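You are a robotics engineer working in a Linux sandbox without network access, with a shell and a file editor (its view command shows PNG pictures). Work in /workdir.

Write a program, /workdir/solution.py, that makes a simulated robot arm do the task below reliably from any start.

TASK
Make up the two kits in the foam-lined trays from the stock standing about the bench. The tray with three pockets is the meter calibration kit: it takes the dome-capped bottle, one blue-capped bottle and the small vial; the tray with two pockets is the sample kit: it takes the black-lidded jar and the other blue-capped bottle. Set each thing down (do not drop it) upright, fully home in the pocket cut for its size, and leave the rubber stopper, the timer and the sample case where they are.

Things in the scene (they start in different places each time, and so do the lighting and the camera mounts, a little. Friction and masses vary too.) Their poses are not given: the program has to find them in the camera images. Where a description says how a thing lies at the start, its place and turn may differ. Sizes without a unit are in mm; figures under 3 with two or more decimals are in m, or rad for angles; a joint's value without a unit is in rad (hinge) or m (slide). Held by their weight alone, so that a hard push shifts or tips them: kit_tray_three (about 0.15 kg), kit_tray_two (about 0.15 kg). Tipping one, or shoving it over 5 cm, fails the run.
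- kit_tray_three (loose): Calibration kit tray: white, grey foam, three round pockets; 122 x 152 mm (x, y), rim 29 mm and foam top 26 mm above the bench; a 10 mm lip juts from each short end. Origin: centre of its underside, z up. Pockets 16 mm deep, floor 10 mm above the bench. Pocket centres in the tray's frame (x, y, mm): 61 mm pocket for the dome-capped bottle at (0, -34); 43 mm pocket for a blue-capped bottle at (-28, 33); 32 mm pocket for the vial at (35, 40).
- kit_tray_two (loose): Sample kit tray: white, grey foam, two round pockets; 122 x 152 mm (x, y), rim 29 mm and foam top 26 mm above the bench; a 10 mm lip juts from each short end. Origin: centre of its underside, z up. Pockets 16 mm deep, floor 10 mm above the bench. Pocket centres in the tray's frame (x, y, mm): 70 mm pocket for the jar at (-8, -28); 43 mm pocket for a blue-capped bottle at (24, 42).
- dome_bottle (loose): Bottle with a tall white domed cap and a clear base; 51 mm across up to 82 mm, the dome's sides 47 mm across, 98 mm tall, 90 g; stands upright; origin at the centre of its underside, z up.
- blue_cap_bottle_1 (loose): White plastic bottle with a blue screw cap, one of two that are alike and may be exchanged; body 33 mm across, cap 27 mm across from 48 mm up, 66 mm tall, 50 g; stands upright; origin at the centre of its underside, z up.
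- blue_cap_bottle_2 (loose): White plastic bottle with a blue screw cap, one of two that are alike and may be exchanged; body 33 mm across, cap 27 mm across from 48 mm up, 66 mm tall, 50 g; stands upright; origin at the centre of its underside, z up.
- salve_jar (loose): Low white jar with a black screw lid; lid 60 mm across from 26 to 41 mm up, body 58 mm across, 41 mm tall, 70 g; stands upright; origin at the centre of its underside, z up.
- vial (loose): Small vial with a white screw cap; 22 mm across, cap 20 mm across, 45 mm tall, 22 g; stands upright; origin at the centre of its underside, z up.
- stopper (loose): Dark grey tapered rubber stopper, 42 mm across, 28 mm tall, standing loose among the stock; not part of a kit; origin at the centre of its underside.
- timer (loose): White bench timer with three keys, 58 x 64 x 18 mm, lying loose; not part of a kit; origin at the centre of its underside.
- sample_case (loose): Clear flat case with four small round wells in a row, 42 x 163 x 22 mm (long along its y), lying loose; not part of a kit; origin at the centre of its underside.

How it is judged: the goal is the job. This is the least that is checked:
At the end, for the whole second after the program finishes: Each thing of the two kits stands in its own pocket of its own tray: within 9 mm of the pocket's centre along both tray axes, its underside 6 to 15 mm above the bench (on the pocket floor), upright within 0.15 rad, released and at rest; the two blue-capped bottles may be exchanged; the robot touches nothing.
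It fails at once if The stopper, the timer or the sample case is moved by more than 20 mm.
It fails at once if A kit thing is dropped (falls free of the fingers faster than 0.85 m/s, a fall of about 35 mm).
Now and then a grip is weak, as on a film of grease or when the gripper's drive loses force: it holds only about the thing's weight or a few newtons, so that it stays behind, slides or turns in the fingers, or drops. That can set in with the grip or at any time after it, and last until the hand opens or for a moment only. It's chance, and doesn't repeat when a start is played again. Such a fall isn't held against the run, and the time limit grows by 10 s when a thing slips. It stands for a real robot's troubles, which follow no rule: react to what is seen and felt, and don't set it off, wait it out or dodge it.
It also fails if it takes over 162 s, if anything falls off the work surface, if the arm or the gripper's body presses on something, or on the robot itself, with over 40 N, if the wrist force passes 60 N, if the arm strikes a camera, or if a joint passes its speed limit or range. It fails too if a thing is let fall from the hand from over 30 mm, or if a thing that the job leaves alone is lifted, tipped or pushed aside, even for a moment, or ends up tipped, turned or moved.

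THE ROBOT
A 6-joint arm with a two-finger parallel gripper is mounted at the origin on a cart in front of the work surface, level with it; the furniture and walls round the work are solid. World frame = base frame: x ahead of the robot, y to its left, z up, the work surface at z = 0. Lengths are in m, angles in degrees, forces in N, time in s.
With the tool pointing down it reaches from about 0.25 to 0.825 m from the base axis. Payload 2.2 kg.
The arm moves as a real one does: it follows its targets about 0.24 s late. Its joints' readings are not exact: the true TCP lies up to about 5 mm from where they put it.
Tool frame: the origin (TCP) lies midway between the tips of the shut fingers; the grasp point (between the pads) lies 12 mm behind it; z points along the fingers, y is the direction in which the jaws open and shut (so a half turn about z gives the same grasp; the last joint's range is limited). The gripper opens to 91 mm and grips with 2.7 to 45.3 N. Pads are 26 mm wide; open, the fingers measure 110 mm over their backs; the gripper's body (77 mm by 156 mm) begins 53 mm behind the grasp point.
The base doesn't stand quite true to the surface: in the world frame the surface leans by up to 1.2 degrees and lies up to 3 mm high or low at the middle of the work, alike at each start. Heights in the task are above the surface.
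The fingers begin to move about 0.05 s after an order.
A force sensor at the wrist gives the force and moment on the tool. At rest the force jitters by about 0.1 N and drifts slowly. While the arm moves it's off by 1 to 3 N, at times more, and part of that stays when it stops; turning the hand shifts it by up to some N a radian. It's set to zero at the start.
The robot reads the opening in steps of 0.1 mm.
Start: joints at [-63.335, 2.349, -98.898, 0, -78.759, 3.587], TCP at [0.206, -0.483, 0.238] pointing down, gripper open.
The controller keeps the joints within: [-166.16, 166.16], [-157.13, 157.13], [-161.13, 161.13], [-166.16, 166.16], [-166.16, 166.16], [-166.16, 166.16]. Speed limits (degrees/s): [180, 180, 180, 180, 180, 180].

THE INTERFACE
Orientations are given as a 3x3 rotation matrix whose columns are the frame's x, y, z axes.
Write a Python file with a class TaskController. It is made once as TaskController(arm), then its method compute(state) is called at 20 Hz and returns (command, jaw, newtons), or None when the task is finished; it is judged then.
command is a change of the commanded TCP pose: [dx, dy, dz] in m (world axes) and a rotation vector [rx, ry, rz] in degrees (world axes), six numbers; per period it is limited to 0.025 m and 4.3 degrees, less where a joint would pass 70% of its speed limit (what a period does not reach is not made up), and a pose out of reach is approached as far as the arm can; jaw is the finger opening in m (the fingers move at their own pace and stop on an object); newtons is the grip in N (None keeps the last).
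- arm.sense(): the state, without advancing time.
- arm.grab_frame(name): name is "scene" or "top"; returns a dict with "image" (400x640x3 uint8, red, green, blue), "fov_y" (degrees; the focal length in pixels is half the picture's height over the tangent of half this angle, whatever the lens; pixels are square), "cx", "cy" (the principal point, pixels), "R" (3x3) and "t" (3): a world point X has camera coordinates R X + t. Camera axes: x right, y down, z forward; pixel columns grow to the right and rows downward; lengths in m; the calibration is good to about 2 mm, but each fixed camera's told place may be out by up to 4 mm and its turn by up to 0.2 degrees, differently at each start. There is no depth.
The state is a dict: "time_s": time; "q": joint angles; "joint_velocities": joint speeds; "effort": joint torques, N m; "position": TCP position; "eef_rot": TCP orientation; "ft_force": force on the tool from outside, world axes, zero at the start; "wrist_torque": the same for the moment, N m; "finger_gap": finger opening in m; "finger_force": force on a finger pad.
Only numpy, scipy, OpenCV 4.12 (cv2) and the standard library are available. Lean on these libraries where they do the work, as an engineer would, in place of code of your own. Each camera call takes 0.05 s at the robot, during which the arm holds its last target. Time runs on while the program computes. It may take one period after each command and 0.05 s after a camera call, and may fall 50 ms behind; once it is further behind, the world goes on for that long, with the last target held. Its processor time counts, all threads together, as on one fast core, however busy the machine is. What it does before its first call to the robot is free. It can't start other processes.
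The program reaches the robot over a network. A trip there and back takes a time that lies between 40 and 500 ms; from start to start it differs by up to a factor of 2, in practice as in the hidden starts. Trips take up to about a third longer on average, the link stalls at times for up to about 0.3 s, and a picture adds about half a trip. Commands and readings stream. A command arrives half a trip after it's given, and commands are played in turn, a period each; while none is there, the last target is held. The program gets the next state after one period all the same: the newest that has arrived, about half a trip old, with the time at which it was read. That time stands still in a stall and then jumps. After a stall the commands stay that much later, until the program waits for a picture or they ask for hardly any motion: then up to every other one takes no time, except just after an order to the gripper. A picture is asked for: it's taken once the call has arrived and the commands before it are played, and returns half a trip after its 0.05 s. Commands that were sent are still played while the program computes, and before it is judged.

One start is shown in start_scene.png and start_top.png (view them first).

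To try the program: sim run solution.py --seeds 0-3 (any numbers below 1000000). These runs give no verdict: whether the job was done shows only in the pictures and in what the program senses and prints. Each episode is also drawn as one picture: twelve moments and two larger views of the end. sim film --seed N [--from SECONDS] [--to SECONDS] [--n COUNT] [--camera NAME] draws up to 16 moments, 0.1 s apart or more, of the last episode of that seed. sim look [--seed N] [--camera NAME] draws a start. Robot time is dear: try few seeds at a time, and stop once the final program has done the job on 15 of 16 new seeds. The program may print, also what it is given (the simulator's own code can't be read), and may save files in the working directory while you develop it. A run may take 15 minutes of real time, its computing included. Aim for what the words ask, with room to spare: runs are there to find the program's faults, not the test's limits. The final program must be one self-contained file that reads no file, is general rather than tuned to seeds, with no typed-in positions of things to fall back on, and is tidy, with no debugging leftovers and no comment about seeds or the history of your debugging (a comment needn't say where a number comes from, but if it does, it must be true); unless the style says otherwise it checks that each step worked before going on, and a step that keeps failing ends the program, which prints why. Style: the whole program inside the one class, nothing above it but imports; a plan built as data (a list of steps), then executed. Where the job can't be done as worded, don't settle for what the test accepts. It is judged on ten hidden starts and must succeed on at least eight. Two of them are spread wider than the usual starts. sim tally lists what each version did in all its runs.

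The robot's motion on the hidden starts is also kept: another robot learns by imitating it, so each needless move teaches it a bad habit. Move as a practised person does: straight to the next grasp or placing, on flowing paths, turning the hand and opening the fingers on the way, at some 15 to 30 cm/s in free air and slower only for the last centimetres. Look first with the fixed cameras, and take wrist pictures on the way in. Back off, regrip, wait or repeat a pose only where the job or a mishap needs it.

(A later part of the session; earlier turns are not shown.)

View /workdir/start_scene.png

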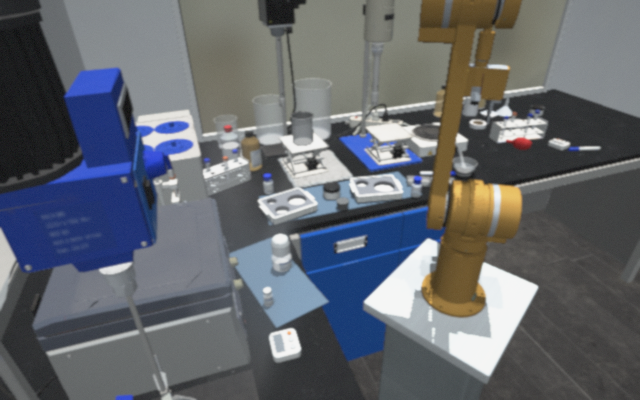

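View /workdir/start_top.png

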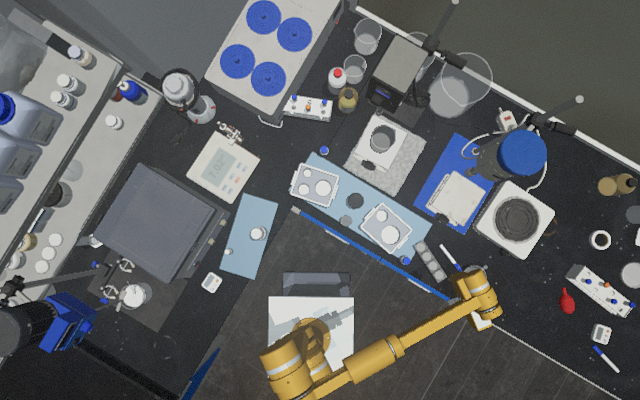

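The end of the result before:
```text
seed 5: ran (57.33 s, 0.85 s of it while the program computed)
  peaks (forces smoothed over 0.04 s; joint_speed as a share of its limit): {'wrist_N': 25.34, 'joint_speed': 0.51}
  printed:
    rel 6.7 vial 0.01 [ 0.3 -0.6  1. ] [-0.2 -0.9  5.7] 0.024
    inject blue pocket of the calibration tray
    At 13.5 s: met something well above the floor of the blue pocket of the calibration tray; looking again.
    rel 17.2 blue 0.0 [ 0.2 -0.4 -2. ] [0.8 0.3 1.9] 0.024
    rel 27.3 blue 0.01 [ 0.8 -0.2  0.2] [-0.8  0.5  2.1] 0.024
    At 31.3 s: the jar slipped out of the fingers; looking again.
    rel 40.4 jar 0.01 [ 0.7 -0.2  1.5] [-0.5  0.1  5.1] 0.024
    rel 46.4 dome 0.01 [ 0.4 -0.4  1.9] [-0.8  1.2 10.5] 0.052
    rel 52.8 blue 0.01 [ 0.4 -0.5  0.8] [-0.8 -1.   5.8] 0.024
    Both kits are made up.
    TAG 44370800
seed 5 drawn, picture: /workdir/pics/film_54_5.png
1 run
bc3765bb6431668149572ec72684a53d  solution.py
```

```bash
cd /workdir; cp solution.py sol_final_candidate.py; sim run solution.py --seeds 300-303 2>&1 | tee -a final_out.txt
```

```text
seed 300: ran (40.24 s, 0.67 s of it while the program computed)
  peaks (forces smoothed over 0.04 s; joint_speed as a share of its limit): {'wrist_N': 14.32, 'joint_speed': 0.34}
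  printed:
    At 4.3 s: the jar slipped out of the fingers; looking again.
    Both kits are made up.
seed 301: ran (38.26 s, 0.5 s of it while the program computed)
  peaks (forces smoothed over 0.04 s; joint_speed as a share of its limit): {'wrist_N': 22.54, 'joint_speed': 0.23}
  printed:
    Both kits are made up.
seed 302: ran (35.04 s, 0.45 s of it while the program computed)
  peaks (forces smoothed over 0.04 s; joint_speed as a share of its limit): {'wrist_N': 14.85, 'joint_speed': 0.2}
  printed:
    Both kits are made up.
seed 303: ran (34.42 s, 0.42 s of it while the program computed)
  peaks (forces smoothed over 0.04 s; joint_speed as a share of its limit): {'wrist_N': 17.67, 'joint_speed': 0.41}
  printed:
    Both kits are made up.
seed 300 drawn, picture: /workdir/pics/film_58_300.png
seed 301 drawn, picture: /workdir/pics/film_58_301.png
seed 302 drawn, picture: /workdir/pics/film_58_302.png
seed 303 drawn, picture: /workdir/pics/film_58_303.png
4 run
```

View /workdir/pics/film_58_300.png

```bash
cd /workdir; sim film --help; sim look --help; sim look --seed 300 --camera top; python3 -c "
import cv2;print(cv2.imread('pics/film_58_300.png').shape)"
```

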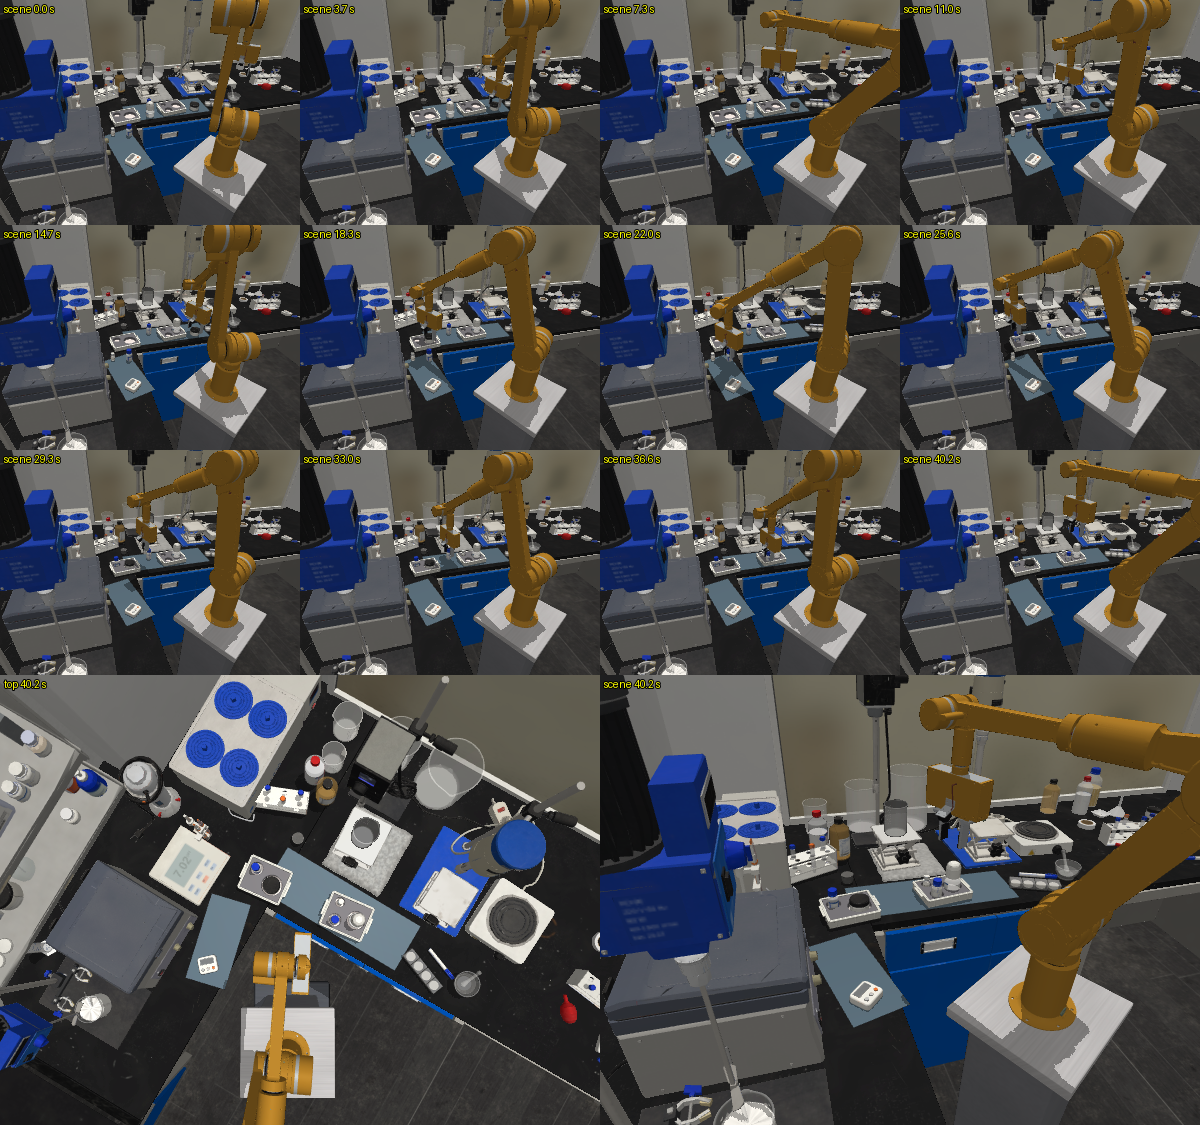

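```text
usage: sim film [-h] [--seed SEED] [--from START] [--to STOP] [--n N]
                [--camera CAMERA]

options:
  -h, --help       show this help message and exit
  --seed SEED
  --from START
  --to STOP
  --n N
  --camera CAMERA
usage: sim look [-h] [--seed SEED] [--camera CAMERA]

options:
  -h, --help       show this help message and exit
  --seed SEED
  --camera CAMERA
picture: /workdir/pics/look_207.png
(1125, 1200, 3)
```

```bash
cd /workdir; sim film --seed 300 --from 0 --to 40.2 --n 2 --camera top; python3 -c "
import cv2,glob,os
f=max(glob.glob('pics/*.png'),key=os.path.getmtime);print(f,cv2.imread(f).shape,cv2.imread('pics/look_207.png').shape)"
```

```text
picture: /workdir/pics/part_0_300.png
pics/part_0_300.png (450, 1200, 3) (400, 640, 3)
```

```bash
cd /workdir; cat > chk.py <<'P'
import sys,re,subprocess,cv2,glob,os,numpy as np
ends=dict(re.findall(r'seed (\d+): \w+ \(([\d.]+) s',open('final_out.txt').read()))
rows=[]
for s in sys.argv[1:]:
    o=subprocess.run(f'sim film --seed {s} --from 0 --to {ends[s]} --n 2 --camera top',shell=True,capture_output=True,text=True).stdout
    im=cv2.imread(o.split()[-1]); a,b=im[:,:600],im[:,600:]
    f=cv2.imread(max(glob.glob(f'pics/film_*_{s}.png'),key=os.path.getmtime))
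    up=lambda x,k:cv2.resize(x,None,fx=k,fy=k,interpolation=cv2.INTER_CUBIC)
    c=lambda x:x[130:340,160:460]
    d=np.clip(cv2.absdiff(a,b).astype(int)*3,0,255).astype(np.uint8)
    r=np.hstack([up(c(d),2),up(c(b),2),up(f[675+160:675+300,600+190:600+440],3)])
    cv2.putText(r,s,(2,22),0,.8,(0,255,0),2); rows.append(r)
cv2.imwrite('pics/chk.png',np.vstack(rows))
P
python3 chk.py 300 301 302 303
```

View /workdir/pics/chk.png

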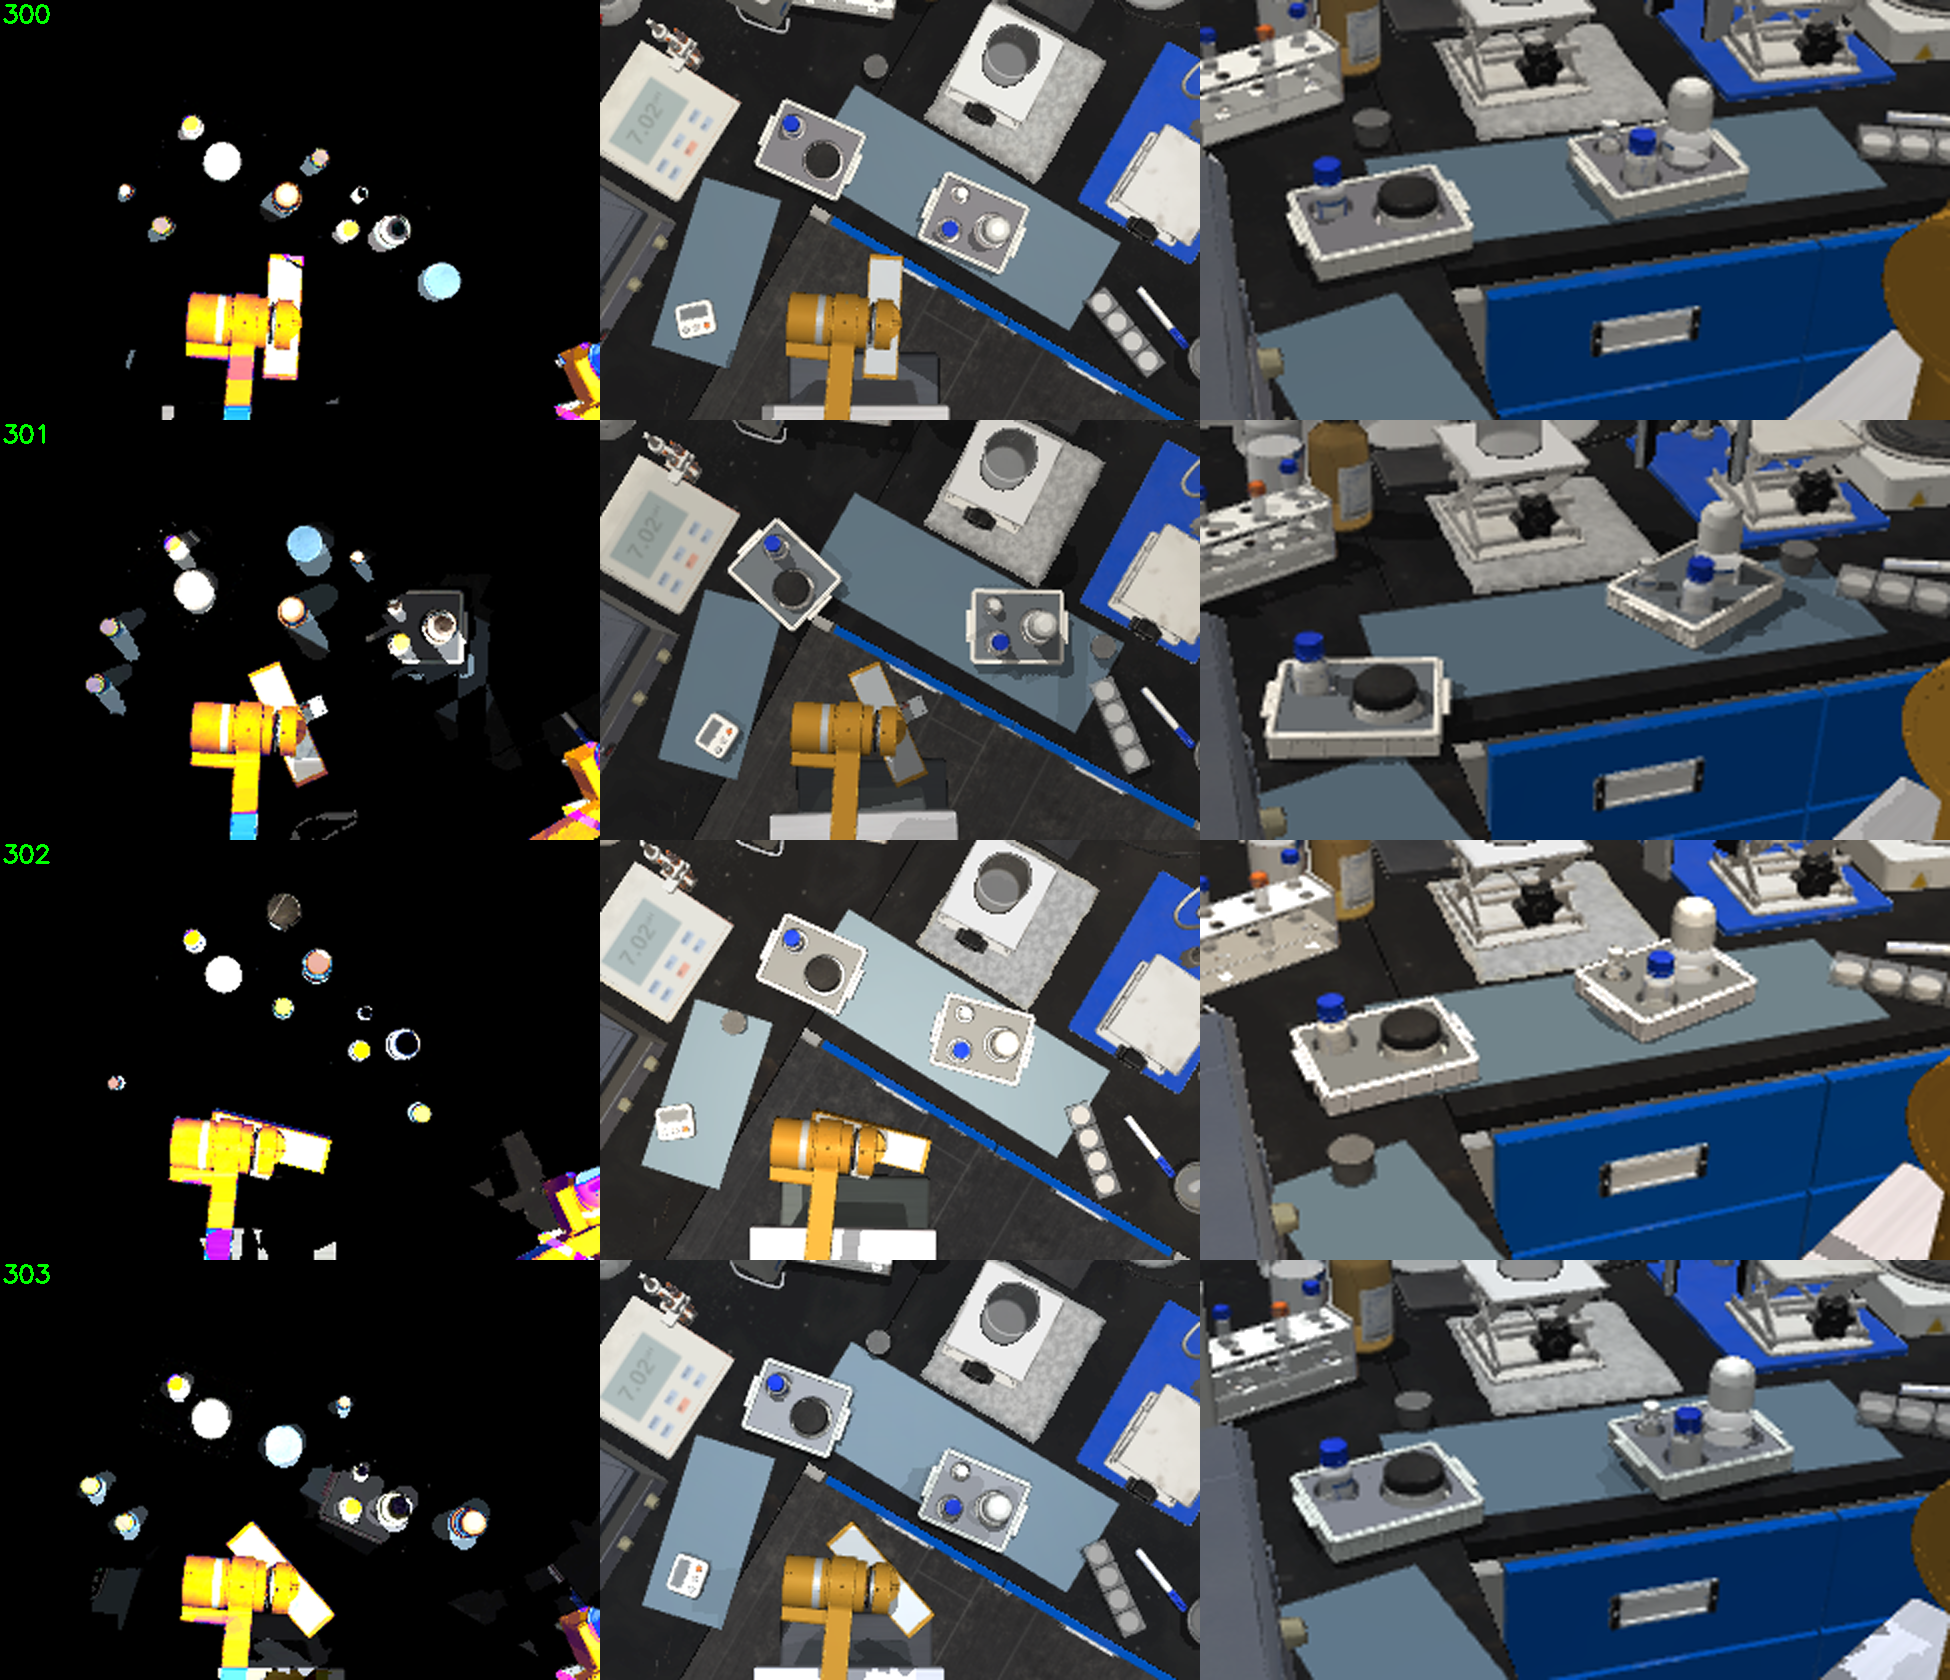

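```bash
cd /workdir; python3 - <<'P'
import cv2,glob,os
f=max(glob.glob('pics/part_*_301.png'),key=os.path.getmtime); im=cv2.imread(f)
import numpy as np
cv2.imwrite('pics/a.png',np.hstack([cv2.resize(im[195:265,o+335:o+405],None,fx=9,fy=9,interpolation=cv2.INTER_NEAREST) for o in (0,600)]))
P
sim run solution.py --seeds 304-307 2>&1 | tee -a final_out.txt; python3 chk.py 304 305 306 307
```

View /workdir/pics/a.png

View /workdir/pics/chk.png

```text
seed 304: ran (42.74 s, 0.88 s of it while the program computed)
  peaks (forces smoothed over 0.04 s; joint_speed as a share of its limit): {'wrist_N': 23.76, 'joint_speed': 0.32}
  printed:
    At 25.5 s: the jar slipped out of the fingers; looking again.
    Both kits are made up.
seed 305: ran (38.67 s, 0.76 s of it while the program computed)
  peaks (forces smoothed over 0.04 s; joint_speed as a share of its limit): {'wrist_N': 21.61, 'joint_speed': 0.2}
  printed:
    Both kits are made up.
seed 306: ran (38.23 s, 0.72 s of it while the program computed)
  peaks (forces smoothed over 0.04 s; joint_speed as a share of its limit): {'wrist_N': 23.21, 'joint_speed': 0.29}
  printed:
    Both kits are made up.
seed 307: ran (39.13 s, 0.55 s of it while the program computed)
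  peaks (forces smoothed over 0.04 s; joint_speed as a share of its limit): {'wrist_N': 18.12, 'joint_speed': 0.44}
  printed:
    Both kits are made up.
seed 304 drawn, picture: /workdir/pics/film_62_304.png
seed 305 drawn, picture: /workdir/pics/film_62_305.png
seed 306 drawn, picture: /workdir/pics/film_62_306.png
seed 307 drawn, picture: /workdir/pics/film_62_307.png
4 run
```

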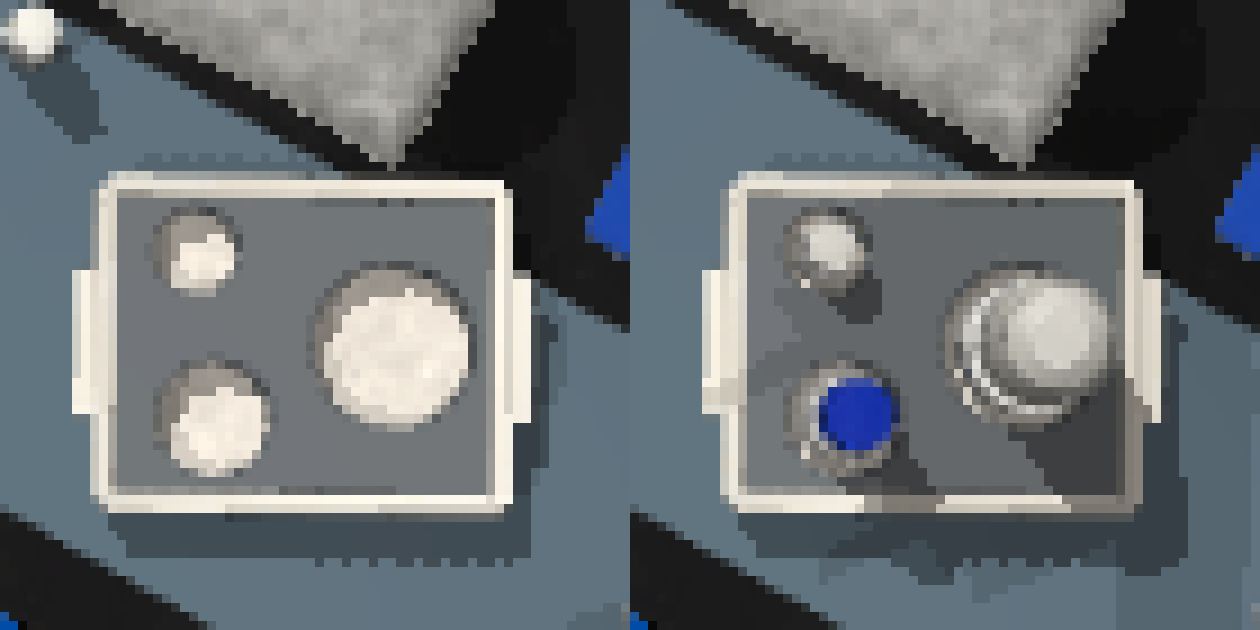

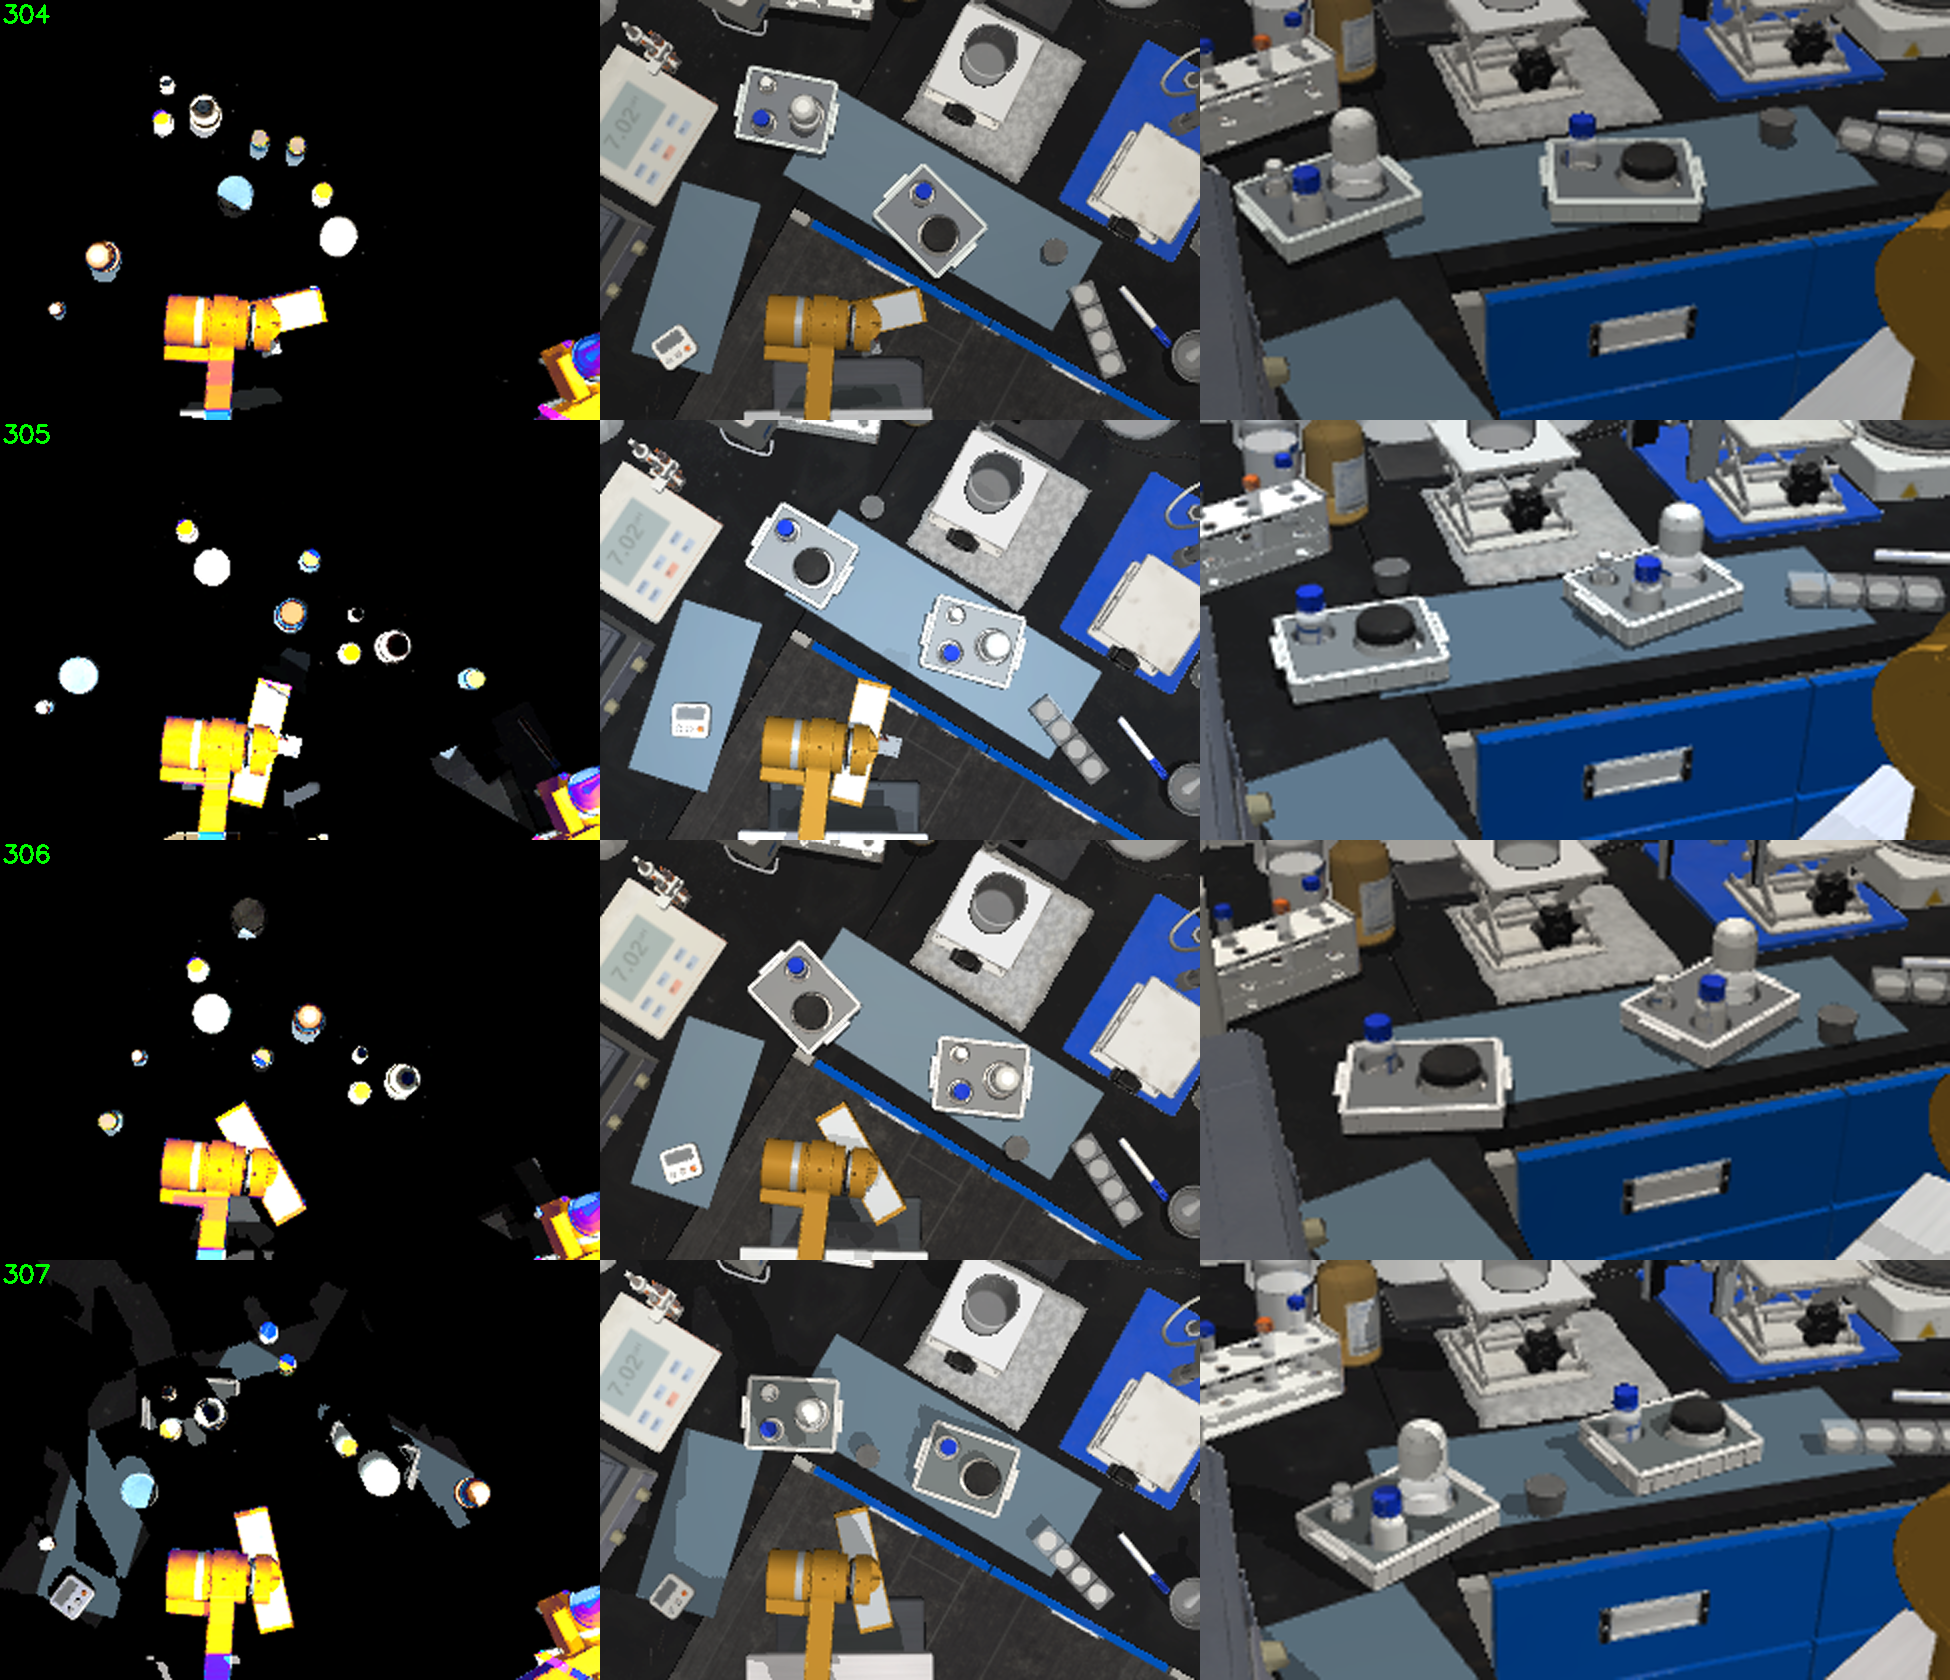

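```bash
cd /workdir; sim run solution.py --seeds 308-311 2>&1 | tee -a final_out.txt; python3 chk.py 308 309 310 311
```

View /workdir/pics/chk.png

```text
seed 308: ran (41.75 s, 0.99 s of it while the program computed)
  peaks (forces smoothed over 0.04 s; joint_speed as a share of its limit): {'wrist_N': 15.62, 'joint_speed': 0.26}
  printed:
    At 16.3 s: the jar slipped out of the fingers; looking again.
    Both kits are made up.
seed 309: ran (37.11 s, 0.46 s of it while the program computed)
  peaks (forces smoothed over 0.04 s; joint_speed as a share of its limit): {'wrist_N': 18.99, 'joint_speed': 0.22}
  printed:
    Both kits are made up.
seed 310: ran (35.21 s, 0.44 s of it while the program computed)
  peaks (forces smoothed over 0.04 s; joint_speed as a share of its limit): {'wrist_N': 17.94, 'joint_speed': 0.25}
  printed:
    Both kits are made up.
seed 311: ran (37.92 s, 0.43 s of it while the program computed)
  peaks (forces smoothed over 0.04 s; joint_speed as a share of its limit): {'wrist_N': 21.55, 'joint_speed': 0.29}
  printed:
    Both kits are made up.
seed 308 drawn, picture: /workdir/pics/film_66_308.png
seed 309 drawn, picture: /workdir/pics/film_66_309.png
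seed 310 drawn, picture: /workdir/pics/film_66_310.png
seed 311 drawn, picture: /workdir/pics/film_66_311.png
4 run
```

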